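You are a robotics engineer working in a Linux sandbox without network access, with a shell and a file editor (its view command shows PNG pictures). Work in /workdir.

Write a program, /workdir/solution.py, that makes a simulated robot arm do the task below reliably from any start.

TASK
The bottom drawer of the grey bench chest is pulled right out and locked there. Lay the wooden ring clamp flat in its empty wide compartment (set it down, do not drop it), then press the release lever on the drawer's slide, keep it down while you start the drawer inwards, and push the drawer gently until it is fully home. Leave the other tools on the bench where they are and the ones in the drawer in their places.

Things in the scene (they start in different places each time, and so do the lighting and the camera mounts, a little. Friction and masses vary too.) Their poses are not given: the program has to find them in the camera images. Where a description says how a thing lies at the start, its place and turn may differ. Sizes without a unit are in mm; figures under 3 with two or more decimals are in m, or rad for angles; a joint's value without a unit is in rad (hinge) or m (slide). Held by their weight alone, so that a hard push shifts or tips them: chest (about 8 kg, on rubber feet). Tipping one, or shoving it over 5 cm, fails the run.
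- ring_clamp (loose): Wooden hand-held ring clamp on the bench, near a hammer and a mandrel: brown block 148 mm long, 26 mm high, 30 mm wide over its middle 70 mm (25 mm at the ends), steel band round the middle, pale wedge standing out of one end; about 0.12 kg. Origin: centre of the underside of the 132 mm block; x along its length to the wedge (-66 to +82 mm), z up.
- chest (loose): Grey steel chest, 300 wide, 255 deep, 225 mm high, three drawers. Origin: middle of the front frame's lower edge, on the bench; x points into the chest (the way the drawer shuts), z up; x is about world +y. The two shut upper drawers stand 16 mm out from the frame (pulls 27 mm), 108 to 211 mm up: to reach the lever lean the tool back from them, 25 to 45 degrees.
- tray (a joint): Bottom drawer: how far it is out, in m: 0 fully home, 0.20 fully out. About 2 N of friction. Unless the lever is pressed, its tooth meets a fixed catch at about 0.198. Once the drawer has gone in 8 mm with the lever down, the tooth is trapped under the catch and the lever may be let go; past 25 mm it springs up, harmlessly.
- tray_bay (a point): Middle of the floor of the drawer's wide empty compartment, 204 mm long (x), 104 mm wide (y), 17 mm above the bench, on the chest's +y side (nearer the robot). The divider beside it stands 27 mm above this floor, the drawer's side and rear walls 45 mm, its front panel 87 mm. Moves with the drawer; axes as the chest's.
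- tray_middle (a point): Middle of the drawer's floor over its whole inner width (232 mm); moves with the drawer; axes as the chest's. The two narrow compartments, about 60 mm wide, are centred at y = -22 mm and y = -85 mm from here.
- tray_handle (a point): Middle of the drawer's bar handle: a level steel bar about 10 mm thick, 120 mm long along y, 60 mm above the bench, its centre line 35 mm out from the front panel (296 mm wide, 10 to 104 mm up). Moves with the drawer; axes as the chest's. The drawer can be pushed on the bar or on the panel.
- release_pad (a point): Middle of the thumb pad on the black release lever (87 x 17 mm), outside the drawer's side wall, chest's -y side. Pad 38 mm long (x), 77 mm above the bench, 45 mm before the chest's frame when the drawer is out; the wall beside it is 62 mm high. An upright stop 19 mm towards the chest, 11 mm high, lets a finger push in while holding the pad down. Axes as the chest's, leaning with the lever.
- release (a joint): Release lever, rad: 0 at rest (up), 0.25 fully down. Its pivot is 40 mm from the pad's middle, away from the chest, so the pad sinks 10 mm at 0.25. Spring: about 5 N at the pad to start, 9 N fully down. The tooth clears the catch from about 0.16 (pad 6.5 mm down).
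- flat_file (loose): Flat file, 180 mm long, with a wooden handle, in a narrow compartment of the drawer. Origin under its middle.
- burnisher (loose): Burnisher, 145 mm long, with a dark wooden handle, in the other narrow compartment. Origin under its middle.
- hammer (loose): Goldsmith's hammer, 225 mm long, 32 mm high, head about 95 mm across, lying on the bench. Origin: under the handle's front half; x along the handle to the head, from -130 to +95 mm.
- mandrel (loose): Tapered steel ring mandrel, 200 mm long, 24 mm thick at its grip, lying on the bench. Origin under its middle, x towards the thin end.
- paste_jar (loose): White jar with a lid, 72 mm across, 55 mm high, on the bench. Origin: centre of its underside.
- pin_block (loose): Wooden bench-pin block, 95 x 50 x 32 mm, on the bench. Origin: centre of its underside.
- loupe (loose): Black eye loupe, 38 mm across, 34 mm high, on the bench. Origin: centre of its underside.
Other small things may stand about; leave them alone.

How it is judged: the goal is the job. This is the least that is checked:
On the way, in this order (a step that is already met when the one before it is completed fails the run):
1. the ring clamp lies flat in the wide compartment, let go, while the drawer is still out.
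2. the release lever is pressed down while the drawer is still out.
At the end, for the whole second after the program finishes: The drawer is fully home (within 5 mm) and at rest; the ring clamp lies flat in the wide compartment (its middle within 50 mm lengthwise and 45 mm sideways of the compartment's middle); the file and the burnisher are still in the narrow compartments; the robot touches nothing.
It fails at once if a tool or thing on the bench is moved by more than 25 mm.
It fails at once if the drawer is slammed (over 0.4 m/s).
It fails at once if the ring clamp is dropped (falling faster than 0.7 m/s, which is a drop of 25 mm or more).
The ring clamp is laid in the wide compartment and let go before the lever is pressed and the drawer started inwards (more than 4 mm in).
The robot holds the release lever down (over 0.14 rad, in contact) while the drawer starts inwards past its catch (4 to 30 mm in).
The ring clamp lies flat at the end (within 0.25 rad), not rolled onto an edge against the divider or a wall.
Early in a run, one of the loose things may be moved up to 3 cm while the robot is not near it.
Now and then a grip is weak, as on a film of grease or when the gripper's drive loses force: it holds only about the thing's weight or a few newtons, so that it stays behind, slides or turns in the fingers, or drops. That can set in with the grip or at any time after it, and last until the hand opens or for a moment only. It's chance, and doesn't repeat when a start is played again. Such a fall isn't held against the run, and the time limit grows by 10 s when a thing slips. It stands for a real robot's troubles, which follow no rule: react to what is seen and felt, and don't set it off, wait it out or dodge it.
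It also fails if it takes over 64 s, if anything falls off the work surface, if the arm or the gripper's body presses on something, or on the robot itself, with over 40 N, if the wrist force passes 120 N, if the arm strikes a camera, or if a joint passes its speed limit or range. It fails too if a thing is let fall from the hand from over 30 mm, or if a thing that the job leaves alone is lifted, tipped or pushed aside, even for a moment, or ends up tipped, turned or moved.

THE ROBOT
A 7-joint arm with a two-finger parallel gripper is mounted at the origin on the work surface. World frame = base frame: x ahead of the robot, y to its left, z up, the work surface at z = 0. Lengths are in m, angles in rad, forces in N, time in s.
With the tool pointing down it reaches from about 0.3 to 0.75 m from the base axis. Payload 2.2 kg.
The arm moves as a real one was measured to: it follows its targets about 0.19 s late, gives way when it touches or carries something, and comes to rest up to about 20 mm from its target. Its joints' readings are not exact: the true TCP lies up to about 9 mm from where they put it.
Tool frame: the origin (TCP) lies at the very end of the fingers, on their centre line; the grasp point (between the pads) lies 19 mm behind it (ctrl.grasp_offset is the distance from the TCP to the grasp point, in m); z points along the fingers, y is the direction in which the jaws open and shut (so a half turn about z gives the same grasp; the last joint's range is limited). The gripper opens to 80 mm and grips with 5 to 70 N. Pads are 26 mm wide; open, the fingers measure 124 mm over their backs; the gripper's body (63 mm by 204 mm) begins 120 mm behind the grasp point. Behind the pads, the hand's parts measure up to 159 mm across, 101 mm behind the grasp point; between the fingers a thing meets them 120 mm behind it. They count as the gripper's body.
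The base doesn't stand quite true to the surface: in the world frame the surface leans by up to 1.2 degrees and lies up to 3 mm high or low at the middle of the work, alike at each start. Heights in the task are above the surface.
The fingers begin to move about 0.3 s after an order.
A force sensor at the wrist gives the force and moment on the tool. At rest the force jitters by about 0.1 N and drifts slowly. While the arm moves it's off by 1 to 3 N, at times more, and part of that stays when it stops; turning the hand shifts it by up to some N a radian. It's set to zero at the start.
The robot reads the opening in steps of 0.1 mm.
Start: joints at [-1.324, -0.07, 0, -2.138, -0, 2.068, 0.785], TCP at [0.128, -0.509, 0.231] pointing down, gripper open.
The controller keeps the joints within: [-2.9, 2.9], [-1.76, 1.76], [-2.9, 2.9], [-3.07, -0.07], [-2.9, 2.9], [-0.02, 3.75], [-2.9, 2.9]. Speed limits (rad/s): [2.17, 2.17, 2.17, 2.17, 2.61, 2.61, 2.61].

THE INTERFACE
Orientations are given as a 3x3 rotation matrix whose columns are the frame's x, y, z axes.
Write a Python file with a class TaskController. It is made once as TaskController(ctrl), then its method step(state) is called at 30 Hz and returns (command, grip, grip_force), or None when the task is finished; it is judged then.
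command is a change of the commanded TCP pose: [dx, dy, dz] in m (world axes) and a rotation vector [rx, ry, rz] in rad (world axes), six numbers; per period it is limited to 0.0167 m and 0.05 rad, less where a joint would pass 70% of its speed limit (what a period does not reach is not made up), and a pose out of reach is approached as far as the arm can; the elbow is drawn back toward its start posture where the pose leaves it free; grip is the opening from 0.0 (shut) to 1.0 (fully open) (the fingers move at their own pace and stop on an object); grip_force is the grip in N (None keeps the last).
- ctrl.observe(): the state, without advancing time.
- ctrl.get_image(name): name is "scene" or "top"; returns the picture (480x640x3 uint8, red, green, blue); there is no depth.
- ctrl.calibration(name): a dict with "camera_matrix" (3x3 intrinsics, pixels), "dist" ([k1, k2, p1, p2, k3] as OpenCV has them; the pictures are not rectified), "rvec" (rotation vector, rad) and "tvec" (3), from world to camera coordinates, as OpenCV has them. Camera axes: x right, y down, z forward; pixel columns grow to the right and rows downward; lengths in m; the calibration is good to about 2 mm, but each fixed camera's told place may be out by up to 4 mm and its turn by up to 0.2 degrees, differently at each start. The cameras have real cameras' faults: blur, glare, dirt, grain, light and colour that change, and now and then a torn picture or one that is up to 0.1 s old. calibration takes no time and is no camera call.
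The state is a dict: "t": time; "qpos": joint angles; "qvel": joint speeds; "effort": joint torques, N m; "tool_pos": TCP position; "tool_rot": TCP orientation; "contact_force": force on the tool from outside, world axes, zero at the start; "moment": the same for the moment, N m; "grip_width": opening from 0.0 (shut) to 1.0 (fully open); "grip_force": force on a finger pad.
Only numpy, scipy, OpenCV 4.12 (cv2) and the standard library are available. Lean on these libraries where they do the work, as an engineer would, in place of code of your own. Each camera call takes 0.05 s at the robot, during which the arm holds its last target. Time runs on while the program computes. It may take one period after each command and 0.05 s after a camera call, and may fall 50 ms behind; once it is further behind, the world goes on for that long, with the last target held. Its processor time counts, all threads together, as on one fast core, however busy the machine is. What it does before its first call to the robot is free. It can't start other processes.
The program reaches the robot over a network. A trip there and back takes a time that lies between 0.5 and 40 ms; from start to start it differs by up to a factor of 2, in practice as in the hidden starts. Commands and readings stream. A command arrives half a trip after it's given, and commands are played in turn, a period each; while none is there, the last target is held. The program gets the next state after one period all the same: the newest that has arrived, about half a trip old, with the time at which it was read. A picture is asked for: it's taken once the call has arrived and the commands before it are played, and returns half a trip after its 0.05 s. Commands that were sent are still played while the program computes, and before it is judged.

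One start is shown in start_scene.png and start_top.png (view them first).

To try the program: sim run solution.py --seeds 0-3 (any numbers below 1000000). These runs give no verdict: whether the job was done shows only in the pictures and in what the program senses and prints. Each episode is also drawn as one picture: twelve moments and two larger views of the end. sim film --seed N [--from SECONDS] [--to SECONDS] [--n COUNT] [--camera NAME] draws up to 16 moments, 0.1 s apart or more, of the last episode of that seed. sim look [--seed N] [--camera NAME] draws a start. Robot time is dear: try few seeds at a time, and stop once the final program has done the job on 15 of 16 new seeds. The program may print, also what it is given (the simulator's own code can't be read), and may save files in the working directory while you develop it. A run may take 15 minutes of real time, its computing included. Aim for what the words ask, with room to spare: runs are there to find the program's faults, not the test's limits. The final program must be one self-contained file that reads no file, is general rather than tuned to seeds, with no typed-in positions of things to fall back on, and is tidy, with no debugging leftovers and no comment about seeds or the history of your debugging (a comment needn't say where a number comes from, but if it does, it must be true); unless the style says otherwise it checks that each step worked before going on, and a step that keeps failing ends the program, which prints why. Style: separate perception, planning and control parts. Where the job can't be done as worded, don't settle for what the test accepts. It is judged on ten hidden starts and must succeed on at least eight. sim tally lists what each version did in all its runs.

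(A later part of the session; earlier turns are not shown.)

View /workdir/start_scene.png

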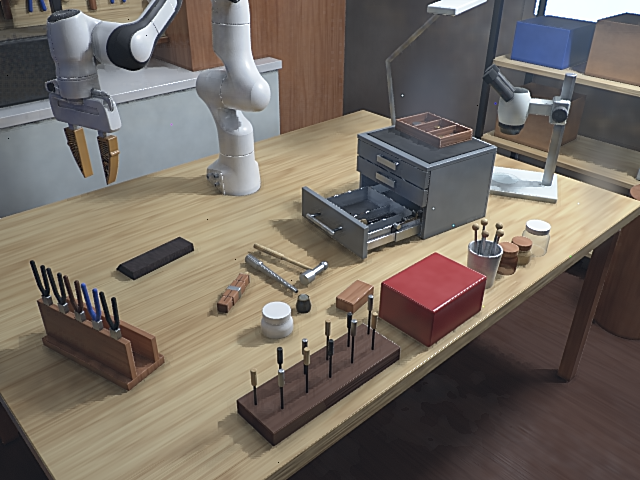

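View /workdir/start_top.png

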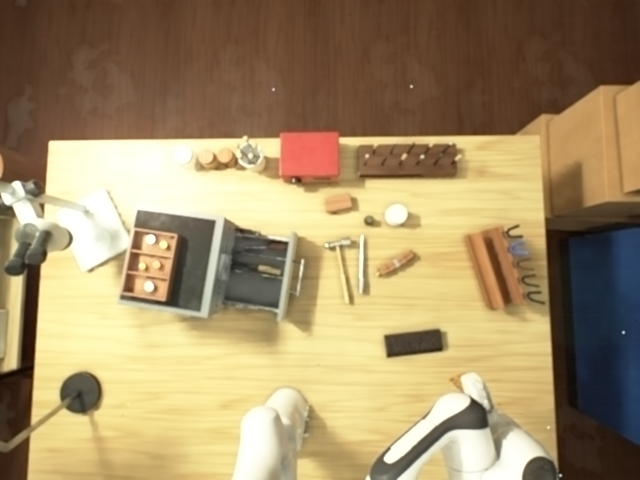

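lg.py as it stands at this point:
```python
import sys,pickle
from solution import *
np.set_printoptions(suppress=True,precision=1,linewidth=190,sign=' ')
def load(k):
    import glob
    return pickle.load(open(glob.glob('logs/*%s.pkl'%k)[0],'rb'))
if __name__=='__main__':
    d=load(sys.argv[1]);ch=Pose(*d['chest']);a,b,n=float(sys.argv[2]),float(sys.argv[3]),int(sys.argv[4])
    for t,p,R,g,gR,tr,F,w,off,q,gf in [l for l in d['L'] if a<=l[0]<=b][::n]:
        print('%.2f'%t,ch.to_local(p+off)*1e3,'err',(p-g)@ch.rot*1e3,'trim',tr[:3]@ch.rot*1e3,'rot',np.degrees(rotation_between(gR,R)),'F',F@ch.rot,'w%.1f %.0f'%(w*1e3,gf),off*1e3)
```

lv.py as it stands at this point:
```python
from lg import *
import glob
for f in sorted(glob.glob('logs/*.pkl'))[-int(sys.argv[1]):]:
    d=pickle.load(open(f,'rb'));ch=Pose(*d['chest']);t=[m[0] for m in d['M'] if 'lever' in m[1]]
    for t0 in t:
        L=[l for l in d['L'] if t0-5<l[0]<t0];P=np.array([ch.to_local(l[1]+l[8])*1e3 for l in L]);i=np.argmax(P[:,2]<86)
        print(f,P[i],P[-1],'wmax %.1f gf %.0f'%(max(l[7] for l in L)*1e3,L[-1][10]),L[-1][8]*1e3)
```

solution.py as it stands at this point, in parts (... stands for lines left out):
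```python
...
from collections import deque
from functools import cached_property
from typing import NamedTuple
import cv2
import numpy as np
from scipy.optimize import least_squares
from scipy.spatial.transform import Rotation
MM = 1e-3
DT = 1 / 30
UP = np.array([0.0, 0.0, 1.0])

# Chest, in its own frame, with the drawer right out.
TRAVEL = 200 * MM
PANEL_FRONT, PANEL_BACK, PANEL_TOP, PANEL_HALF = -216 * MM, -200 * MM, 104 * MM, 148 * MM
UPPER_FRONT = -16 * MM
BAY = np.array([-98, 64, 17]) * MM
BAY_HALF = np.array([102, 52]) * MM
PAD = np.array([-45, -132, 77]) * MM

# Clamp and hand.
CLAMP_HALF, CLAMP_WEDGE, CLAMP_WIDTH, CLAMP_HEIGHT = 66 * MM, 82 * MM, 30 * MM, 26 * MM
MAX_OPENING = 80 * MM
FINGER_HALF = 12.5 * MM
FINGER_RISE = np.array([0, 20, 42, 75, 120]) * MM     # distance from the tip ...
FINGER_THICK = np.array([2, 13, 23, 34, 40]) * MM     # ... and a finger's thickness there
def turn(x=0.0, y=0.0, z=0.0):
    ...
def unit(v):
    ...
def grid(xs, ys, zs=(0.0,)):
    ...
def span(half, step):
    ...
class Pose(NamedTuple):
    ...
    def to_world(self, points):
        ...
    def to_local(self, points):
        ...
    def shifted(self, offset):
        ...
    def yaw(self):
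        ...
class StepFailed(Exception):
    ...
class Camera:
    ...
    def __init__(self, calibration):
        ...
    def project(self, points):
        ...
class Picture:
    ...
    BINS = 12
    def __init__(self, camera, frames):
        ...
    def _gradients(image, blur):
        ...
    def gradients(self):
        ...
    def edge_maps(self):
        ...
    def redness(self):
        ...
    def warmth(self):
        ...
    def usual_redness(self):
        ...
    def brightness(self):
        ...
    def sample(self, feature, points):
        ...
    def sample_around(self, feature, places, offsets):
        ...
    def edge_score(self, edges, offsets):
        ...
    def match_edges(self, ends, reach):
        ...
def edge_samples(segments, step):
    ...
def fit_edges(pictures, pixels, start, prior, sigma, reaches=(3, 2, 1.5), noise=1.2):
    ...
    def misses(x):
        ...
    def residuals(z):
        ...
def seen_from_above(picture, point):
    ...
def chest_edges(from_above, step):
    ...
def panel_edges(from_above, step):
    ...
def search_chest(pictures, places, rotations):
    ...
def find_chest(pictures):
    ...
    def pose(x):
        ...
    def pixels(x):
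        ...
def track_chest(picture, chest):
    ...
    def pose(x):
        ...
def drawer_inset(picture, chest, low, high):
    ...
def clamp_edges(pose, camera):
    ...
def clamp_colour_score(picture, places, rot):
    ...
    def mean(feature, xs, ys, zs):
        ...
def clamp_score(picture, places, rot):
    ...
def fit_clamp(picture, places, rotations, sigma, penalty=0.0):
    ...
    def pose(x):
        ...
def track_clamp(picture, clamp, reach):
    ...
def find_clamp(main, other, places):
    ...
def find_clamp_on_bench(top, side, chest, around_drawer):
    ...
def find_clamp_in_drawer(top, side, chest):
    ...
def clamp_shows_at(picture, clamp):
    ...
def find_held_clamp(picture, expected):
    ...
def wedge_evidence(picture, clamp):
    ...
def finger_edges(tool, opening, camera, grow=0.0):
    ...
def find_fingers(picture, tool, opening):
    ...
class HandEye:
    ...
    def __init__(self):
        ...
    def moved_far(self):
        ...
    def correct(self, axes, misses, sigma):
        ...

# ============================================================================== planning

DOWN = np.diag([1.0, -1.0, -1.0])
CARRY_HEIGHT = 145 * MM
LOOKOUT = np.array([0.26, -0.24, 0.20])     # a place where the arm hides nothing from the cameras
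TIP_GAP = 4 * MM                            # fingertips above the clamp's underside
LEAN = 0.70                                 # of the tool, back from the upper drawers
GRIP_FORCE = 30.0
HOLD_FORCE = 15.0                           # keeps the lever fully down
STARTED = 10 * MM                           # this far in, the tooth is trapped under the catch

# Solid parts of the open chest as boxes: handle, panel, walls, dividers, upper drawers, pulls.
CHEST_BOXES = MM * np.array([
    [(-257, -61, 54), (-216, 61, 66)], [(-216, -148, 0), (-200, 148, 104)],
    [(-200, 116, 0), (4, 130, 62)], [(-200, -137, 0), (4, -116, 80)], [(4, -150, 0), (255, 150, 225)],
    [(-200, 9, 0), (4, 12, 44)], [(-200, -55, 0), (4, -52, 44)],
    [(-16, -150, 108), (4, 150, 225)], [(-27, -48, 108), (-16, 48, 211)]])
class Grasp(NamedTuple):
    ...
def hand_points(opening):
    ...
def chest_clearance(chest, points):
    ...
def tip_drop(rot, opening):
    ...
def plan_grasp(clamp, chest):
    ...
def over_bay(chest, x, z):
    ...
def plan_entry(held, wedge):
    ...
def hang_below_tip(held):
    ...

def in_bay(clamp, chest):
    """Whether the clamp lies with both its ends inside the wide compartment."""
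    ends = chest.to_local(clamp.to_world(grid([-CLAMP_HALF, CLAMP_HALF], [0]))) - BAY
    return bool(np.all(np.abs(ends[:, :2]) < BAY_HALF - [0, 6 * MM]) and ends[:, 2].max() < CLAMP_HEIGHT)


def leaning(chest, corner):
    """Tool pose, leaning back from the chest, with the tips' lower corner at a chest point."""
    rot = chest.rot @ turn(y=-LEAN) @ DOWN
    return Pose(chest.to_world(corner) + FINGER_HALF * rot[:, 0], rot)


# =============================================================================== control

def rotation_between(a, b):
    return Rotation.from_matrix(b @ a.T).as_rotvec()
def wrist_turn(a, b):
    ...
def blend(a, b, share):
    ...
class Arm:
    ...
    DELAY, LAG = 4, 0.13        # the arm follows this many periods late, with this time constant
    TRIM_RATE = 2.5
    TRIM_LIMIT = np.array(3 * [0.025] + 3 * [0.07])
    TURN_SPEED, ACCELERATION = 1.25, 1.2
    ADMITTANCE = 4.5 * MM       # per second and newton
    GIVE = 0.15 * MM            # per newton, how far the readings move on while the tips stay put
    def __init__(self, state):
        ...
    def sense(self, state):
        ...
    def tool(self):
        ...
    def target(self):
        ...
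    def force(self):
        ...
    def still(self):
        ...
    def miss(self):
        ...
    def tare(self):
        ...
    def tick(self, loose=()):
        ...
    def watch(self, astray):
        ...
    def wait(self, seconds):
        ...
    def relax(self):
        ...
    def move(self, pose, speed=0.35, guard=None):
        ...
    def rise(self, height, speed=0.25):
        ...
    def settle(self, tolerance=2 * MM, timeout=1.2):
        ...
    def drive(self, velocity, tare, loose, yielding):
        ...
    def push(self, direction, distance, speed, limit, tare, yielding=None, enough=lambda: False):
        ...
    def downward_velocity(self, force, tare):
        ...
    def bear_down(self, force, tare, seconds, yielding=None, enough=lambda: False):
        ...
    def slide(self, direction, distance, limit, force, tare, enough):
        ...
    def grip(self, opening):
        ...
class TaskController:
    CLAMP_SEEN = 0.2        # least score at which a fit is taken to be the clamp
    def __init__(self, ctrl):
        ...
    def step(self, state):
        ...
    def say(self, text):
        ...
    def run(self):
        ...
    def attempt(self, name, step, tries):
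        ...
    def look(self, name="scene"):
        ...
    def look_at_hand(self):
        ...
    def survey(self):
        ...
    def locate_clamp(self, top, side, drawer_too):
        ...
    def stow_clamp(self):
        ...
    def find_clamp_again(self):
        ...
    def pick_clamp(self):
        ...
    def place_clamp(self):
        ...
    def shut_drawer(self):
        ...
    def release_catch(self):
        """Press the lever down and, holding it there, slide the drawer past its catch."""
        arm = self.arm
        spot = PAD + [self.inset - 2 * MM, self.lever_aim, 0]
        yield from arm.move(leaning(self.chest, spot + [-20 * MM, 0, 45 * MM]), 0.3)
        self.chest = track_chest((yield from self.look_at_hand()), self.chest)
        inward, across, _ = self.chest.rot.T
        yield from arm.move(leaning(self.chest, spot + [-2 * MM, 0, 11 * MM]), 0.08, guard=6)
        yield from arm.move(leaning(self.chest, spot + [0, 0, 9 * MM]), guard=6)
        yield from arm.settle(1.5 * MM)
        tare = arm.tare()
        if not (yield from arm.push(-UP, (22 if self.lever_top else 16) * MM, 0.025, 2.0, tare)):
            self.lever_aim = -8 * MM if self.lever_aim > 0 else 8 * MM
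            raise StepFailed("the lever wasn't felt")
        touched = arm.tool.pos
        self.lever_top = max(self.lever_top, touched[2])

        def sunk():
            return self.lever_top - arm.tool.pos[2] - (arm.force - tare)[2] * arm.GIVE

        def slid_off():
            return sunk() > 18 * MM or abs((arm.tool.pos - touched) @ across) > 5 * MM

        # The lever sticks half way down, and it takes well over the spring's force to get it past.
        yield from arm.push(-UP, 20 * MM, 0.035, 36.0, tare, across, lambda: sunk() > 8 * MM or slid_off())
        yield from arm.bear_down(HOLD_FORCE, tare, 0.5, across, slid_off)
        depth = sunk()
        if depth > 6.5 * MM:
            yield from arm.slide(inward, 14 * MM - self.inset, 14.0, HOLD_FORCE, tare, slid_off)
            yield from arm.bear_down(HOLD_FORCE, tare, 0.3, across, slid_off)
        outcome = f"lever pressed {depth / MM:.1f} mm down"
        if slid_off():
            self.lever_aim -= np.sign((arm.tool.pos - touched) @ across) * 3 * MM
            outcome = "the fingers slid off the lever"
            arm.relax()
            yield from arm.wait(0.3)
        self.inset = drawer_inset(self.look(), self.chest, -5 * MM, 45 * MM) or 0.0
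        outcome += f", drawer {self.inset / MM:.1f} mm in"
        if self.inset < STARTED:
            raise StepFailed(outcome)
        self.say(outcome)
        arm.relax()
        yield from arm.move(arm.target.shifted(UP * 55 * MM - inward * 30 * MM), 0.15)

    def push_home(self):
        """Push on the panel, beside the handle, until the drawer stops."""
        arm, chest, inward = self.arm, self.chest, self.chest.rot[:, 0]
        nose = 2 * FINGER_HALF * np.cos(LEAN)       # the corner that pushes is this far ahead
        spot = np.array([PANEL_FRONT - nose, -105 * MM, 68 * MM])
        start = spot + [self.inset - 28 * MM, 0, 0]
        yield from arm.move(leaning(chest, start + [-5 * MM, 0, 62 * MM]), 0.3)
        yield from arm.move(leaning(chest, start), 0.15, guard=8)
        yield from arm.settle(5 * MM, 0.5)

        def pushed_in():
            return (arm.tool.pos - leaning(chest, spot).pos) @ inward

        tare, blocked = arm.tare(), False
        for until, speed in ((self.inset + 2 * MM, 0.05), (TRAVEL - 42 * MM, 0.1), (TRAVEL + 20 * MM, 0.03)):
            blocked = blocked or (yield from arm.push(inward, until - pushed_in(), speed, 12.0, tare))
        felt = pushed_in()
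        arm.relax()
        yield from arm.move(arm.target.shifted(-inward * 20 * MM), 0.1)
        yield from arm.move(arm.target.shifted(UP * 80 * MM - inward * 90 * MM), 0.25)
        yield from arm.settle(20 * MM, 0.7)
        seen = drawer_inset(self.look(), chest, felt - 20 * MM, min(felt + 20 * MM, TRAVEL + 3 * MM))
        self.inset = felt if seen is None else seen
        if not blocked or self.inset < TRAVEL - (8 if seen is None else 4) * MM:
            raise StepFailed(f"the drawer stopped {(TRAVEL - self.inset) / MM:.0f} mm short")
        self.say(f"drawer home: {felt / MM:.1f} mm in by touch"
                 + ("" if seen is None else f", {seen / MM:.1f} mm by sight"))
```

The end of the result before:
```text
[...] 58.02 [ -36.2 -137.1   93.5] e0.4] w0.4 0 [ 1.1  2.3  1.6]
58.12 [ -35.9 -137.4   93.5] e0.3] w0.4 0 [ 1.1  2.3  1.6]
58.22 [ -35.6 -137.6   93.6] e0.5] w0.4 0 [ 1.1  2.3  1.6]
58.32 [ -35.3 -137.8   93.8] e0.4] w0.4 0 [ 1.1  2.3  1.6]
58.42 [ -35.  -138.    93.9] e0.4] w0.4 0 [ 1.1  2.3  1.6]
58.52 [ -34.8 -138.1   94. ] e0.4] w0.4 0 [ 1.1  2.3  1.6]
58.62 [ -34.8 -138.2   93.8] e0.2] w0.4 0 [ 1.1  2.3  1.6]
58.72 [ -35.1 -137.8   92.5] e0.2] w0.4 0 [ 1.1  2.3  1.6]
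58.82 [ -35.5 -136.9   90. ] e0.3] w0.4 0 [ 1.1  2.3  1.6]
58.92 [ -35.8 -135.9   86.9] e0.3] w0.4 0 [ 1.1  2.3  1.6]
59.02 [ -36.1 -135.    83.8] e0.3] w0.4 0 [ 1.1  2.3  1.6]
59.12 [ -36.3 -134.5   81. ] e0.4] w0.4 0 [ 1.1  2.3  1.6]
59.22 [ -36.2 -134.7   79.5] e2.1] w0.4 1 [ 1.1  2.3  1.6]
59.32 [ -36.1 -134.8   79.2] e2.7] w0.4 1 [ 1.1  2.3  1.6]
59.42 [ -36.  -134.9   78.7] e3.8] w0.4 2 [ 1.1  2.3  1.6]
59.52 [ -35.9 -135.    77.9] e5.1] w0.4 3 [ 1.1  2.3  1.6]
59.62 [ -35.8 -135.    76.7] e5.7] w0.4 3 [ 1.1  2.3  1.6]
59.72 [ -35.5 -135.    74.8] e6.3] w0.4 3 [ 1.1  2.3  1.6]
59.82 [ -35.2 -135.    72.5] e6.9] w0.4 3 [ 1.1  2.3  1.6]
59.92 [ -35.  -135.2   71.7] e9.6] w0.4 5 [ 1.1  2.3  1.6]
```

```bash
cd /workdir && cat ov.py | head -40; cat > lz.py <<'E'
from lg import *
import glob,cv2
# rectify lever region, average over many runs
fs=sorted(glob.glob('logs/*.pkl'))[-40:]
def rect(name,origin,u,v,W,H,res=0.2e-3):
    acc=0;n=0
    for f in fs:
        d=pickle.load(open(f,'rb'))
        if not d['chest']: continue
        S=[s for s in d['S'] if s['name']==name]; s=S[0]
        cam=Camera(d['cal'][name]);cam.shift=[x for x in d['S'] if x['name']==name][-1]['shift']
        if name=='top' and len(S)==1:
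            cams={k:Camera(d['cal'][k]) for k in('top','scene')};P=[]
            for k in('top','scene'):
                p=Picture.__new__(Picture);p.camera=cams[k];p.image=[x for x in d['S'] if x['name']==k][0]['img'].astype(np.float32);p.log=cv2.log(p.image+20);P.append(p)
            ch=find_chest(P);cam=cams['top']
        else: ch=Pose(*d['chest'])
        a,b=np.meshgrid(np.arange(W)*res,np.arange(H)*res)
        pts=ch.to_world(np.array(origin)*1e-3+a[...,None]*u+b[...,None]*v)
        uv=cam.project(pts).astype(np.float32)
        im=cv2.remap(s['img'].astype(np.float32),uv,None,cv2.INTER_CUBIC);acc=acc+im/im.mean();n+=1
    print(name,ch.to_local(cam.centre))
    return np.clip((np.clip(acc/n,0,9)*0.35)**0.7*255,0,255).astype(np.uint8)
X,Y,Z=np.eye(3)
a=rect('top',(-120,-100,77),X,-Y,700,300)
b=rect('scene',(-120,-132,110),X,-Z,700,350)
for im,o in((a,None),(b,None)):
    for k in range(0,700,50): cv2.line(im,(k,0),(k,6),(255,255,0))
    for k in range(0,im.shape[0],50): cv2.line(im,(0,k),(10,k),(255,255,0))
cv2.imwrite('/tmp/a.png',cv2.resize(np.vstack([a,b]),None,fx=1.5,fy=1.5)[...,::-1])
E
python3 lz.py
```

View /tmp/a.png

```text
from lg import *
def pic(d,s):
    c=Camera(d['cal'][s['name']]);c.shift=s['shift'];return Picture(c,[s['img']]*3)
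def draw(p,sets,centre,half=45,k=5):
    u=p.camera.project(centre).round().astype(int);im=np.pad(p.image[...,::-1].astype(np.uint8),((half,half),(half,half),(0,0)))
    z=cv2.resize(im[u[1]:u[1]+2*half,u[0]:u[0]+2*half],None,fx=k,fy=k,interpolation=cv2.INTER_CUBIC)
    for pts,col in zip(sets,[(255,0,0),(0,255,0),(0,0,255)]):
        for v in (p.camera.project(pts)-u+half+.5)*k-.5: cv2.circle(z,tuple(v.round().astype(int).tolist()),1,col,-1)
    return z
def sheet(out,n=4,f='/tmp/a.png'):
    out=out+[out[0]*0]*(-len(out)%n);cv2.imwrite(f,np.vstack([np.hstack(out[i:i+n]) for i in range(0,len(out),n)]))
if __name__=='__main__':
  out=[]
  for k in sys.argv[1:]:
    d=load(k)
    for s in d['S'][2:6]:
        p=pic(d,s);T=Pose(*s['tool']);r=find_fingers(p,T,s['w']);ch=Pose(*s['chest'])
        T2=T.shifted(r[1]@r[0]) if r else T
        print(k,'%.1f'%s['t'],r and (r[1]+r[0]@s['off'])*1e3)
        sets=[T2.to_world(finger_edges(T,s['w'],p.camera)[:,0])]
        if s is d['S'][3]:
            cl,sc=find_held_clamp(p,Pose(T2.to_world(s['held'][0]),T.rot@DOWN));print('   held',T2.to_local(cl.pos)*1e3,s['held'][0]*1e3,'%.2f %.2f pitch %.2f'%(sc,wedge_side(p,cl),cl.rot[2,0]))
            sets.append(cl.to_world(clamp_edges(cl,p.camera)[:,0]))
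        z=draw(p,sets,T.to_world([0,0,-.02 if s is not d['S'][4] else .06]));cv2.putText(z,'%s %.1f'%(k,s['t']),(5,15),0,.5,(0,255,255));out.append(z)
  sheet(out)
top [-0.3  0.1  1.2]
scene [-1.  -1.   0.8]
```

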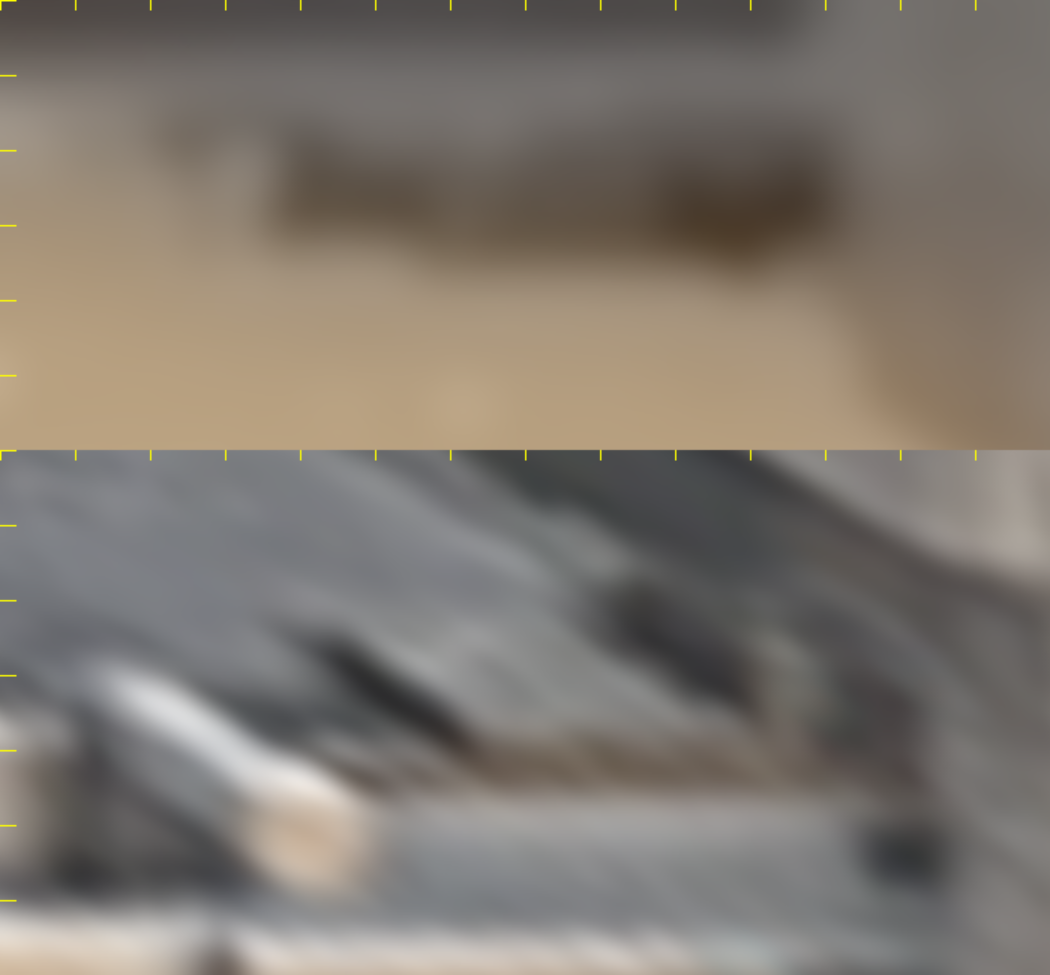

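```bash
cd /workdir && python3 - <<'E'
s=open('solution.py').read()
def rep(a,b):
    global s
    assert s.count(a)==1,(s.count(a),a); s=s.replace(a,b)
rep("PAD = np.array([-45, -132, 77])","PAD = np.array([-45, -132, 77])")
rep("LEAN = 0.70                                 # of the tool, back from the upper drawers\n",
"""PRESS_LEAN = 0.63                           # the gripper's body clears both the lid and the panel
PUSH_LEAN = 0.70
""")
rep('''def leaning(chest, corner):
    """Tool pose, leaning back from the chest, with the tips' lower corner at a chest point."""
    rot = chest.rot @ turn(y=-LEAN) @ DOWN
    return Pose(chest.to_world(corner) + FINGER_HALF * rot[:, 0], rot)
''','''def pressing(chest, point):
    """Tool pose, leaning back, with the tips' long edge across the lever at a chest point."""
    return Pose(chest.to_world(point), chest.rot @ turn(y=-PRESS_LEAN) @ turn(z=-np.pi / 2) @ DOWN)


def pushing(chest, point):
    """Tool pose, leaning back, with the tips' foremost corner at a chest point."""
    rot = chest.rot @ turn(y=-PUSH_LEAN) @ DOWN
    return Pose(chest.to_world(point) - FINGER_HALF * rot[:, 0], rot)
''')
s=s.replace("leaning(self.chest,","pressing(self.chest,").replace("leaning(chest,","pushing(chest,")
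rep("""        nose = 2 * FINGER_HALF * np.cos(LEAN)       # the corner that pushes is this far ahead
        spot = np.array([PANEL_FRONT - nose, -105 * MM, 68 * MM])
""","""        spot = np.array([PANEL_FRONT, -105 * MM, 84 * MM])
""")
rep("spot = PAD + [self.inset - 2 * MM, self.lever_aim, 0]","spot = PAD + [self.inset, self.lever_aim, 0]")
rep("[-2 * MM, 0, 11 * MM]), 0.08","[-2 * MM, 0, 12 * MM]), 0.08")
rep("[0, 0, 9 * MM]), guard=6","[0, 0, 10 * MM]), guard=6")
rep("@ across) > 5 * MM","@ across) > 9 * MM")
rep("@ across) * 3 * MM","@ across) * 5 * MM")
open('solution.py','w').write(s)
E
python3 - <<'E'
import sys;sys.path.insert(0,'/workdir')
from solution import *
ch=Pose(np.zeros(3),np.eye(3))
body=grid(span(.032,.008),span(.102,.003),np.arange(-.139,-.22,-.005))
for x,z,ins in((-45,77,0),(-45,63,0),(-41,63,0),(-25,63,17),(-22,63,20)):
    T=pressing(ch,np.array([x,-132,z])*MM);P=T.to_world(body)
    def d(b): o=np.maximum(b[0]-P,P-b[1]);return np.linalg.norm(np.maximum(o,0),axis=1).min()*1e3
    print(x,z,'panel %.1f lid %.1f'%(d(CHEST_BOXES[1]+[ins*MM,0,0]),d(CHEST_BOXES[7])))
E
cat > levertail.py <<'E'

_B2=TaskController
class TaskController(_B2):
    def run(s):
        try:
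            yield from s.survey()
            s.arm.opening=0.0
            yield from s.arm.move(over_bay(s.chest,-.15,.2))
            yield from s.arm.move(over_bay(s.chest,-.118,CARRY_HEIGHT))
            yield from s.look_at_hand()
            yield from s.release_catch()
        except StepFailed as e: s.say('lever '+str(e))
E
cat solution.py devtail.py levertail.py > dev.py; sim run dev.py --seeds 14,19 2>&1| grep -v drawn; python3 lv.py 2
```

```text
-45 77 panel 25.2 lid 37.5
-45 63 panel 11.2 lid 30.3
-41 63 panel 11.2 lid 26.6
-25 63 panel 11.2 lid 13.4
-22 63 panel 11.2 lid 11.7
seed 14: ran (17.82 s, 0.54 s of it while the program computed)
  peaks (forces smoothed over 0.04 s; joint_speed as a share of its limit): {'wrist_N': 23.77, 'joint_speed': 0.37}
  printed:
    /workdir/logs/r220912318.pkl
     15.6 s  lever pressed 11.0 mm down, drawer 17.0 mm in
seed 19: ran (17.11 s, 0.57 s of it while the program computed)
  peaks (forces smoothed over 0.04 s; joint_speed as a share of its limit): {'wrist_N': 23.27, 'joint_speed': 0.34}
  printed:
    /workdir/logs/r220912238.pkl
     14.9 s  lever pressed 10.2 mm down, drawer 19.6 mm in
2 run
logs/r220912238.pkl [ -45.7 -131.9   85.9] [ -22.1 -133.    69.1] wmax 0.4 gf 8 [ 2.4  2.4  2.3]
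logs/r220912318.pkl [ -43.6 -133.3   85.9] [ -24.2 -130.8   67.2] wmax 0.4 gf 7 [ 0.9  2.   2.8]
```

```bash
cd /workdir && python3 lg.py 912318 9.5 15.8 4; echo;  python3 lg.py 912238 9 15 4; python3 - <<'E'
from ov import *
out=[]
for k in('912318','912238'):
    d=load(k)
    for s in d['S'][3:5]:
        p=pic(d,s);T=Pose(*s['tool']);r=find_fingers(p,T,s['w'])
        T2=T.shifted(r[1]@r[0]) if r else T
        print(k,s['t'],r and r[1]*1e3)
        out.append(draw(p,[T2.to_world(finger_edges(T,s['w'],p.camera)[:,0])],T.to_world([0,0,-.07]),half=80,k=3))
sheet(out,2)
E
```

View /tmp/a.png

```text
9.51 [ -65.2 -132.   121. ] err [-2.4  1.3  3.4] trim [ 5.4 -8.6  3.3] rot [-0.5 -0.2  0. ] F [ 0.5 -0.4  0.1] w0.4 0 [ 0.9  2.   2.8]
9.64 [ -64.4 -132.1  120.7] err [-5.8  0.8 10.8] trim [ 5.6 -9.1  3.1] rot [-0.4 -0.2  0. ] F [ 0.4 -0.4  0.2] w0.4 0 [ 0.9  2.   2.8]
9.78 [ -62.  -132.7  117.6] err [-8.4 -0.2 16.6] trim [ 5.4 -9.4  3. ] rot [-0.3 -0.2  0. ] F [ 0.5  0.   0.1] w0.4 0 [ 0.9  2.   2.8]
9.91 [ -57.8 -133.5  110.4] err [-8.4 -1.3 17. ] trim [ 5.2 -9.3  2.9] rot [-0.3 -0.1 -0. ] F [ 0.8  0.3 -0.3] w0.4 0 [ 0.9  2.   2.8]
10.04 [ -53.  -133.8  100.9] err [-5.9 -1.8 11.7] trim [ 5.  -9.   2.7] rot [-0.2  0.  -0.1] F [ 0.5 -0.3 -0.6] w0.4 0 [ 0.9  2.   2.8]
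10.18 [ -49.  -133.8   92.4] err [-3.7 -1.8  5.1] trim [ 5.  -8.4  2.7] rot [-0.1  0.2 -0.2] F [ 0.7 -0.5 -0.6] w0.4 0 [ 0.9  2.   2.8]
10.31 [ -46.7 -133.7   87.6] err [-1.7 -1.7  0.6] trim [ 5.  -7.9  3. ] rot [-0.1  0.3 -0.2] F [ 0.8 -0.6 -0.7] w0.4 0 [ 0.9  2.   2.8]
10.44 [ -45.1 -134.1   86.3] err [-0.1 -2.1 -0.7] trim [ 5.  -7.2  3.4] rot [-0.   0.3 -0.2] F [ 0.5 -0.3 -0.5] w0.4 0 [ 0.9  2.   2.8]
10.57 [ -44.  -134.5   86.7] err [ 1.  -2.5 -0.3] trim [ 4.7 -6.4  3.7] rot [ 0.   0.2 -0.2] F [ 0.6 -0.7  0. ] w0.4 0 [ 0.9  2.   2.8]
10.71 [ -43.7 -134.9   87.2] err [ 1.3 -2.9  0.2] trim [ 4.3 -5.5  3.7] rot [ 0.1  0.1 -0.2] F [ 0.5 -0.4 -0.2] w0.4 0 [ 0.9  2.   2.8]
10.84 [ -44.  -135.1   87.7] err [ 1.  -3.1  0.7] trim [ 3.9 -4.5  3.5] rot [ 0.2  0.1 -0.3] F [ 0.7 -0.4 -0.2] w0.4 0 [ 0.9  2.   2.8]
10.97 [ -44.3 -135.2   88. ] err [ 0.7 -3.2  1. ] trim [ 3.7 -3.4  3.2] rot [ 0.3  0.1 -0.4] F [ 0.7 -0.6 -0. ] w0.4 0 [ 0.9  2.   2.8]
11.11 [ -44.4 -134.8   87.6] err [ 0.6 -2.8  0.6] trim [ 3.5 -2.5  3. ] rot [ 0.4  0.2 -0.4] F [ 0.7 -0.6 -0.1] w0.4 0 [ 0.9  2.   2.8]
11.24 [ -44.2 -134.2   86.9] err [ 0.8 -2.2 -0.1] trim [ 3.2 -1.6  2.9] rot [ 0.4  0.2 -0.5] F [ 0.6 -0.4 -0.2] w0.4 0 [ 0.9  2.   2.8]
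11.38 [ -44.  -133.8   86.4] err [ 1.  -1.8 -0.6] trim [ 2.9 -1.   3. ] rot [ 0.5  0.2 -0.5] F [ 0.5 -0.5 -0.2] w0.4 0 [ 0.9  2.   2.8]
11.51 [ -43.7 -133.4   86.1] err [ 1.3 -1.5  1.6] trim [ 2.5 -0.5  3.1] rot [ 0.5  0.3 -0.6] F [ 0.6 -0.4 -0.2] w0.4 0 [ 0.9  2.   2.8]
11.64 [ -43.7 -133.3   85.8] err [ 1.4 -1.3  4.6] trim [ 2.1 -0.   3.1] rot [ 0.5  0.3 -0.6] F [ 0.7 -0.7 -0.1] w0.4 0 [ 0.9  2.   2.8]
11.78 [ -44.  -132.7   84.4] err [ 1.1 -0.7  6.6] trim [ 1.7  0.3  3.1] rot [ 0.5  0.3 -0.7] F [ 0.3 -0.5 -0.2] w0.4 0 [ 0.9  2.   2.8]
11.91 [ -44.3 -131.5   82.2] err [ 0.7  0.4  7.7] trim [ 1.4  0.3  3.1] rot [ 0.4  0.2 -0.7] F [ 0.7 -0.5 -0.2] w0.4 0 [ 0.9  2.   2.8]
12.04 [ -44.6 -130.7   80.5] err [ 0.5  1.2  9.3] trim [ 1.2 -0.1  3.1] rot [ 0.3  0.2 -0.6] F [ 0.6 -0.6  2.1] w0.4 1 [ 0.9  2.   2.8]
12.18 [ -44.6 -130.8   80.5] err [  0.5   1.   14. ] trim [ 1.1 -0.1  3.1] rot [ 0.4  0.1 -0.5] F [ 0.6 -0.4  2.3] w0.4 1 [ 0.9  2.   2.8]
12.31 [ -44.4 -130.8   79.9] err [  0.7   0.8  18.1] trim [ 0.9 -0.1  3.1] rot [ 0.4 -0.  -0.5] F [ 0.6 -0.2  3.6] w0.4 2 [ 0.9  2.   2.8]
12.44 [ -43.9 -130.8   77.9] err [  1.3   0.6  20.7] trim [ 0.6 -0.1  3.1] rot [ 0.5 -0.1 -0.4] F [ 0.9 -0.3  4.3] w0.4 2 [ 0.9  2.   2.8]
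12.57 [ -43.7 -130.7   75.8] err [  1.4   0.4  23.3] trim [ 0.1 -0.1  3.1] rot [ 0.5 -0.1 -0.3] F [ 0.6 -0.4  7.3] w0.4 4 [ 0.9  2.   2.8]
12.71 [ -43.7 -130.8   75.5] err [ 1.5 -0.1 27.7] trim [-0.3 -0.1  3.1] rot [ 0.7 -0.2 -0.2] F [ 0.2  0.2  8.8] w0.4 4 [ 0.9  2.   2.8]
12.84 [ -43.6 -130.8   75. ] err [ 1.6 -0.7 31.8] trim [-0.8 -0.1  3.1] rot [ 0.7 -0.2 -0.2] F [  0.2   0.7  11.2] w0.4 6 [ 0.9  2.   2.8]
12.97 [ -43.6 -130.7   74.6] err [ 1.6 -1.5 36.1] trim [-1.3 -0.1  3.1] rot [ 0.8 -0.2 -0.1] F [  0.1   1.1  13.3] w0.4 7 [ 0.9  2.   2.8]
13.11 [ -43.5 -130.7   74.1] err [ 1.7 -2.5 40.3] trim [-1.8 -0.1  3.1] rot [ 0.9 -0.2 -0.1] F [  0.    1.3  15.1] w0.4 7 [ 0.9  2.   2.8]
13.24 [ -43.4 -130.7   73.2] err [ 1.9 -3.6 44. ] trim [-2.3 -0.1  3.1] rot [ 1.  -0.3 -0.1] F [  0.8   1.2  15.1] w0.4 7 [ 0.9  2.   2.8]
13.38 [ -41.8 -131.1   66.3] err [ 3.5 -4.7 38.5] trim [-3.2 -0.1  3.1] rot [ 1.  -0.3 -0.2] F [-0.   5.8 29.1] w0.4 15 [ 0.9  2.   2.8]
13.51 [ -41.1 -130.8   66.9] err [ 4.2 -6.3 36.8] trim [-4.5 -0.1  3.1] rot [ 1.2 -0.3 -0.2] F [  0.2   1.5  18.1] w0.4 9 [ 0.9  2.   2.8]
13.64 [ -41.1 -130.8   66.9] err [ 4.1 -7.5 35. ] trim [-5.9 -0.1  3.2] rot [ 1.2 -0.3 -0.2] F [  0.7   1.5  18. ] w0.4 9 [ 0.9  2.   2.8]
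13.78 [ -41.1 -130.8   66.9] err [ 4.1 -8.6 33.3] trim [-7.2 -0.1  3.2] rot [ 1.2 -0.3 -0.2] F [  1.    1.5  17.3] w0.4 9 [ 0.9  2.   2.8]
13.91 [ -41.2 -130.9   67. ] err [ 1.4 -9.9 32. ] trim [-7.2 -0.1  3.2] rot [ 1.2 -0.3 -0.2] F [  1.4   1.4  16.6] w0.4 8 [ 0.9  2.   2.8]
14.04 [ -41.1 -130.8   67.1] err [ -1.2 -11.1  31.3] trim [-7.2 -0.1  3.2] rot [ 1.2 -0.3 -0.2] F [  0.7   1.   15.6] w0.4 8 [ 0.9  2.   2.8]
14.18 [ -41.  -130.7   67.1] err [ -3.7 -11.6  31.2] trim [-7.2 -0.1  3.2] rot [ 1.1 -0.4 -0.1] F [  0.    0.2  15. ] w0.4 7 [ 0.9  2.   2.8]
14.31 [ -40.9 -130.7   67.1] err [ -6.3 -11.9  31.2] trim [-7.2 -0.1  3.2] rot [ 0.9 -0.5  0. ] F [-0.6 -0.1 14.9] w0.4 7 [ 0.9  2.   2.8]
14.44 [ -40.8 -130.7   67.1] err [ -8.9 -12.2  31.2] trim [-7.2 -0.1  3.2] rot [ 0.7 -0.7  0.1] F [-1.3 -0.2 14.8] w0.4 7 [ 0.9  2.   2.8]
14.57 [ -40.4 -130.7   67.1] err [-11.2 -12.4  31.3] trim [-7.2 -0.1  3.2] rot [ 0.5 -0.9  0.2] F [-1.8 -0.1 14.4] w0.4 7 [ 0.9  2.   2.8]
14.71 [ -39.  -130.7   67.2] err [-12.4 -12.7  31.4] trim [-7.2 -0.1  3.1] rot [ 0.4 -0.9  0.2] F [-2.  -0.2 15. ] w0.4 7 [ 0.9  2.   2.8]
14.84 [ -36.5 -130.7   67.2] err [-12.6 -12.8  31.4] trim [-7.2 -0.1  3.1] rot [ 0.3 -0.8  0.2] F [-1.6 -0.7 14.9] w0.4 7 [ 0.9  2.   2.8]
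14.97 [ -33.4 -130.7   67.1] err [-12.2 -12.7  31.4] trim [-7.2 -0.1  3.1] rot [ 0.2 -0.7  0.1] F [-1.5 -0.7 14.9] w0.4 7 [ 0.9  2.   2.8]
15.11 [ -30.4 -130.8   67.2] err [-11.9 -12.5  31.3] trim [-7.2 -0.1  3.1] rot [ 0.1 -0.6  0.1] F [-1.9 -1.3 15.1] w0.4 7 [ 0.9  2.   2.8]
15.24 [ -27.8 -130.8   67.2] err [-11.9 -12.1  31.2] trim [-7.2 -0.1  3.1] rot [ 0.1 -0.6  0. ] F [-1.4 -1.2 14.8] w0.4 7 [ 0.9  2.   2.8]
15.38 [ -25.5 -130.8   67.2] err [ -3.4 -11.6  31.4] trim [-5.2 -0.1  3.1] rot [-0.  -0.5 -0. ] F [-1.7 -1.6 14.5] w0.4 7 [ 0.9  2.   2.8]
15.51 [ -24.2 -130.8   67.2] err [ -2.2 -10.8  31.5] trim [-3.5 -0.1  3.1] rot [-0.1 -0.5 -0.1] F [-0.3 -1.9 14.7] w0.4 7 [ 0.9  2.   2.8]

9.26 [ -65.1 -134.3  121.3] err [-0.6  0.5  0.3] trim [ 5.1 -4.3  2.5] rot [-0.3 -0.1  0.1] F [-0.2  1.  -0.1] w0.4 0 [ 2.4  2.4  2.3]
9.39 [ -64.9 -134.3  121.3] err [-3.3  0.   5.6] trim [ 5.2 -4.4  2.6] rot [-0.3 -0.1  0.1] F [-0.3  0.9  0. ] w0.4 0 [ 2.4  2.4  2.3]
9.53 [ -63.9 -134.6  120.6] err [-6.7 -0.9 13. ] trim [ 5.4 -4.5  2.2] rot [-0.2 -0.1  0.1] F [-0.2  0.9  0.3] w0.4 0 [ 2.4  2.4  2.3]
9.66 [ -61.  -134.8  116.2] err [-8.7 -1.9 17.4] trim [ 5.2 -4.4  2.1] rot [-0.2 -0.2 -0. ] F [-0.1  0.6  0.5] w0.4 0 [ 2.4  2.4  2.3]
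9.79 [ -56.5 -134.1  107.8] err [-8.  -1.9 15.9] trim [ 5.  -4.3  2. ] rot [-0.2 -0.  -0.1] F [-0.6  0.8  0.9] w0.4 0 [ 2.4  2.4  2.3]
9.93 [ -51.9 -133.1   98.1] err [-4.9 -1.1  9.1] trim [ 4.9 -4.2  1.9] rot [-0.1  0.2 -0.2] F [-0.2  0.6 -0.2] w0.4 0 [ 2.4  2.4  2.3]
10.06 [ -48.5 -132.2   90.3] err [-3.5 -0.2  3.3] trim [ 5.  -4.1  2. ] rot [-0.1  0.3 -0.3] F [-0.2  0.8 -0.7] w0.4 0 [ 2.4  2.4  2.3]
10.19 [ -46.5 -131.9   86.6] err [-1.5  0.1 -0.4] trim [ 5.1 -4.2  2.5] rot [-0.   0.4 -0.3] F [-0.4  1.  -0.1] w0.4 0 [ 2.4  2.4  2.3]
10.32 [ -45.  -132.    85.9] err [ 0.   0.  -1.1] trim [ 5.1 -4.2  3.1] rot [-0.   0.3 -0.3] F [-0.6  0.9 -0.1] w0.4 0 [ 2.4  2.4  2.3]
10.46 [ -43.9 -132.2   86.2] err [ 1.1 -0.2 -0.8] trim [ 4.8 -4.2  3.5] rot [ 0.   0.2 -0.3] F [-0.3  0.8  0.3] w0.4 0 [ 2.4  2.4  2.3]
10.59 [ -43.6 -132.4   86.7] err [ 1.4 -0.4 -0.3] trim [ 4.4 -4.1  3.7] rot [ 0.1  0.2 -0.3] F [-0.2  1.  -0.1] w0.4 0 [ 2.4  2.4  2.3]
10.72 [ -43.7 -132.7   87.1] err [ 1.3 -0.7  2.6] trim [ 3.9 -3.9  3.7] rot [ 0.2  0.2 -0.4] F [-0.2  0.8 -0.1] w0.4 0 [ 2.4  2.4  2.3]
10.86 [ -44.1 -133.    87.5] err [ 1.  -1.   6.4] trim [ 3.6 -3.6  3.7] rot [ 0.3  0.1 -0.4] F [-0.1  1.  -0.1] w0.4 0 [ 2.4  2.4  2.3]
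10.99 [ -44.4 -133.2   86.9] err [ 0.6 -1.2  9. ] trim [ 3.3 -3.2  3.7] rot [ 0.3  0.2 -0.6] F [-0.4  0.9  0.1] w0.4 0 [ 2.4  2.4  2.3]
11.12 [ -44.5 -132.9   84.1] err [ 0.5 -0.9  9.6] trim [ 3.2 -2.8  3.7] rot [ 0.3  0.2 -0.7] F [-0.2  1.   0.2] w0.4 0 [ 2.4  2.4  2.3]
11.26 [ -44.2 -132.7   81.6] err [ 0.9 -0.8 11.1] trim [ 3.  -2.7  3.7] rot [ 0.4  0.3 -0.7] F [-1.   1.3  3.2] w0.4 2 [ 2.4  2.4  2.3]
11.39 [ -44.3 -132.8   81.8] err [ 0.8 -1.1 15.9] trim [ 2.7 -2.7  3.7] rot [ 0.5  0.2 -0.7] F [-0.7  1.5  3.6] w0.4 2 [ 2.4  2.4  2.3]
11.53 [ -44.  -132.7   80.5] err [ 1.1 -1.3 19.4] trim [ 2.4 -2.7  3.7] rot [ 0.5  0.1 -0.6] F [-0.4  1.5  4.4] w0.4 2 [ 2.4  2.4  2.3]
11.66 [ -43.8 -132.7   78.7] err [ 1.3 -1.8 22.2] trim [ 2.  -2.7  3.7] rot [ 0.6 -0.  -0.4] F [-0.9  1.7  6.4] w0.4 3 [ 2.4  2.4  2.3]
11.79 [ -43.8 -132.7   77.2] err [ 1.4 -2.3 25.3] trim [ 1.6 -2.7  3.7] rot [ 0.6 -0.1 -0.4] F [-1.6  1.9  9.4] w0.4 5 [ 2.4  2.4  2.3]
11.93 [ -43.8 -132.7   77. ] err [ 1.4 -3.2 29.8] trim [ 1.2 -2.7  3.7] rot [ 0.7 -0.2 -0.3] F [-1.7  2.6 10.5] w0.4 5 [ 2.4  2.4  2.3]
12.06 [ -43.8 -132.7   76.6] err [ 1.5 -4.3 34.1] trim [ 0.8 -2.7  3.7] rot [ 0.8 -0.2 -0.2] F [-2.1  3.2 12.9] w0.4 6 [ 2.4  2.4  2.3]
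12.19 [ -43.7 -132.7   76.1] err [ 1.6 -5.5 38.3] trim [ 0.3 -2.7  3.7] rot [ 0.9 -0.3 -0.1] F [-2.3  3.2 14.6] w0.4 7 [ 2.4  2.4  2.3]
12.32 [ -43.6 -132.6   75.5] err [ 1.7 -6.8 42.3] trim [-0.2 -2.7  3.7] rot [ 0.9 -0.4 -0.1] F [-2.2  3.2 16. ] w0.4 8 [ 2.4  2.4  2.3]
12.46 [ -42.7 -132.5   70.8] err [ 2.7 -7.  42.1] trim [-0.8 -2.7  3.7] rot [ 0.8 -0.5 -0.2] F [ 1.2  0.2  8.8] w0.4 4 [ 2.4  2.4  2.3]
12.59 [ -40.2 -132.6   68.8] err [ 5.1 -8.6 37.6] trim [-2.1 -2.7  3.7] rot [ 1.  -0.7 -0.3] F [-1.2  2.  19.6] w0.4 10 [ 2.4  2.4  2.3]
12.72 [ -40.2 -132.7   68.9] err [ 5.  -9.9 35.6] trim [-3.8 -2.7  3.8] rot [ 1.  -0.7 -0.3] F [-1.   3.  17.9] w0.4 9 [ 2.4  2.4  2.3]
12.86 [ -40.3 -132.7   68.9] err [  5.  -11.2  34. ] trim [-5.4 -2.7  3.8] rot [ 1.  -0.7 -0.3] F [-0.7  3.2 17.4] w0.4 8 [ 2.4  2.4  2.3]
12.99 [ -40.3 -132.8   69. ] err [  3.7 -12.6  32.9] trim [-6.2 -2.7  3.8] rot [ 1.1 -0.7 -0.3] F [-0.2  3.3 16.7] w0.4 8 [ 2.4  2.4  2.3]
13.12 [ -40.2 -132.7   69. ] err [  1. -14.  32.] trim [-6.2 -2.7  3.8] rot [ 1.1 -0.7 -0.3] F [-0.4  3.1 16.3] w0.4 8 [ 2.4  2.4  2.3]
13.26 [ -40.1 -132.6   69.1] err [ -1.5 -14.8  31.5] trim [-6.2 -2.7  3.8] rot [ 1.1 -0.7 -0.3] F [-1.1  2.  15.4] w0.4 7 [ 2.4  2.4  2.3]
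13.39 [ -40.  -132.5   69.1] err [ -4.1 -15.1  31.5] trim [-6.2 -2.7  3.8] rot [ 1.  -0.7 -0.3] F [-1.7  1.2 14.9] w0.4 7 [ 2.4  2.4  2.3]
13.53 [ -39.9 -132.5   69.1] err [ -6.7 -15.2  31.5] trim [-6.2 -2.7  3.8] rot [ 0.9 -0.8 -0.1] F [-2.3  1.1 14.9] w0.4 7 [ 2.4  2.4  2.3]
13.66 [ -39.5 -132.4   69.1] err [ -8.9 -15.2  31.7] trim [-6.2 -2.7  3.8] rot [ 0.7 -0.9  0.1] F [-2.6  0.9 14.6] w0.4 7 [ 2.4  2.4  2.3]
13.79 [ -38.2 -132.4   69.1] err [-10.3 -15.   32. ] trim [-6.2 -2.7  3.8] rot [ 0.5 -0.9  0.1] F [-2.5  0.5 14.9] w0.4 7 [ 2.4  2.4  2.3]
13.93 [ -36.1 -132.4   69.1] err [-10.8 -14.5  32.1] trim [-6.2 -2.7  3.8] rot [ 0.4 -0.9  0. ] F [-2.4 -0.1 14.9] w0.4 7 [ 2.4  2.4  2.3]
14.06 [ -33.6 -132.4   69.2] err [-11.  -13.7  32.3] trim [-6.2 -2.7  3.7] rot [ 0.2 -0.8 -0.1] F [-2.1 -0.8 14.4] w0.4 7 [ 2.4  2.4  2.3]
14.19 [ -31.4 -132.4   69.2] err [-11.5 -12.5  33. ] trim [-6.2 -2.7  3.7] rot [-0.1 -0.8 -0.1] F [-2.2 -1.2 13.2] w0.4 6 [ 2.4  2.4  2.3]
14.32 [ -29.7 -132.4   69.3] err [-12.5 -11.   34.4] trim [-6.2 -2.7  3.7] rot [-0.3 -0.7 -0.2] F [-2.2 -1.7 12.7] w0.4 6 [ 2.4  2.4  2.3]
14.46 [ -28.3 -132.5   69.3] err [-13.6  -9.7  35.8] trim [-6.2 -2.7  3.7] rot [-0.5 -0.6 -0.2] F [-2.6 -0.8 13.1] w0.4 6 [ 2.4  2.4  2.3]
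14.59 [ -26.  -132.7   69.2] err [-5.3 -9.4 36.3] trim [-5.5 -2.7  3.7] rot [-0.5 -0.5 -0.2] F [-2.8  0.7 14.3] w0.4 7 [ 2.4  2.4  2.3]
14.72 [ -22.8 -132.8   69.2] err [-2.2 -9.7 36.3] trim [-3.1 -2.8  3.7] rot [-0.5 -0.4 -0.2] F [-1.3  1.5 15.1] w0.4 7 [ 2.4  2.4  2.3]
14.86 [ -22.1 -133.    69.1] err [ -1.4 -10.6  35.8] trim [-1.9 -2.8  3.7] rot [-0.5 -0.4 -0.1] F [-2.2  2.7 16.2] w0.4 8 [ 2.4  2.4  2.3]
912318 9.1333 [ 1.9 -0.6]
912318 15.6083 [-0.2  0.7]
912238 8.975 [ 2.9 -1.1]
912238 14.8917 [ 0.1  0.3]
```

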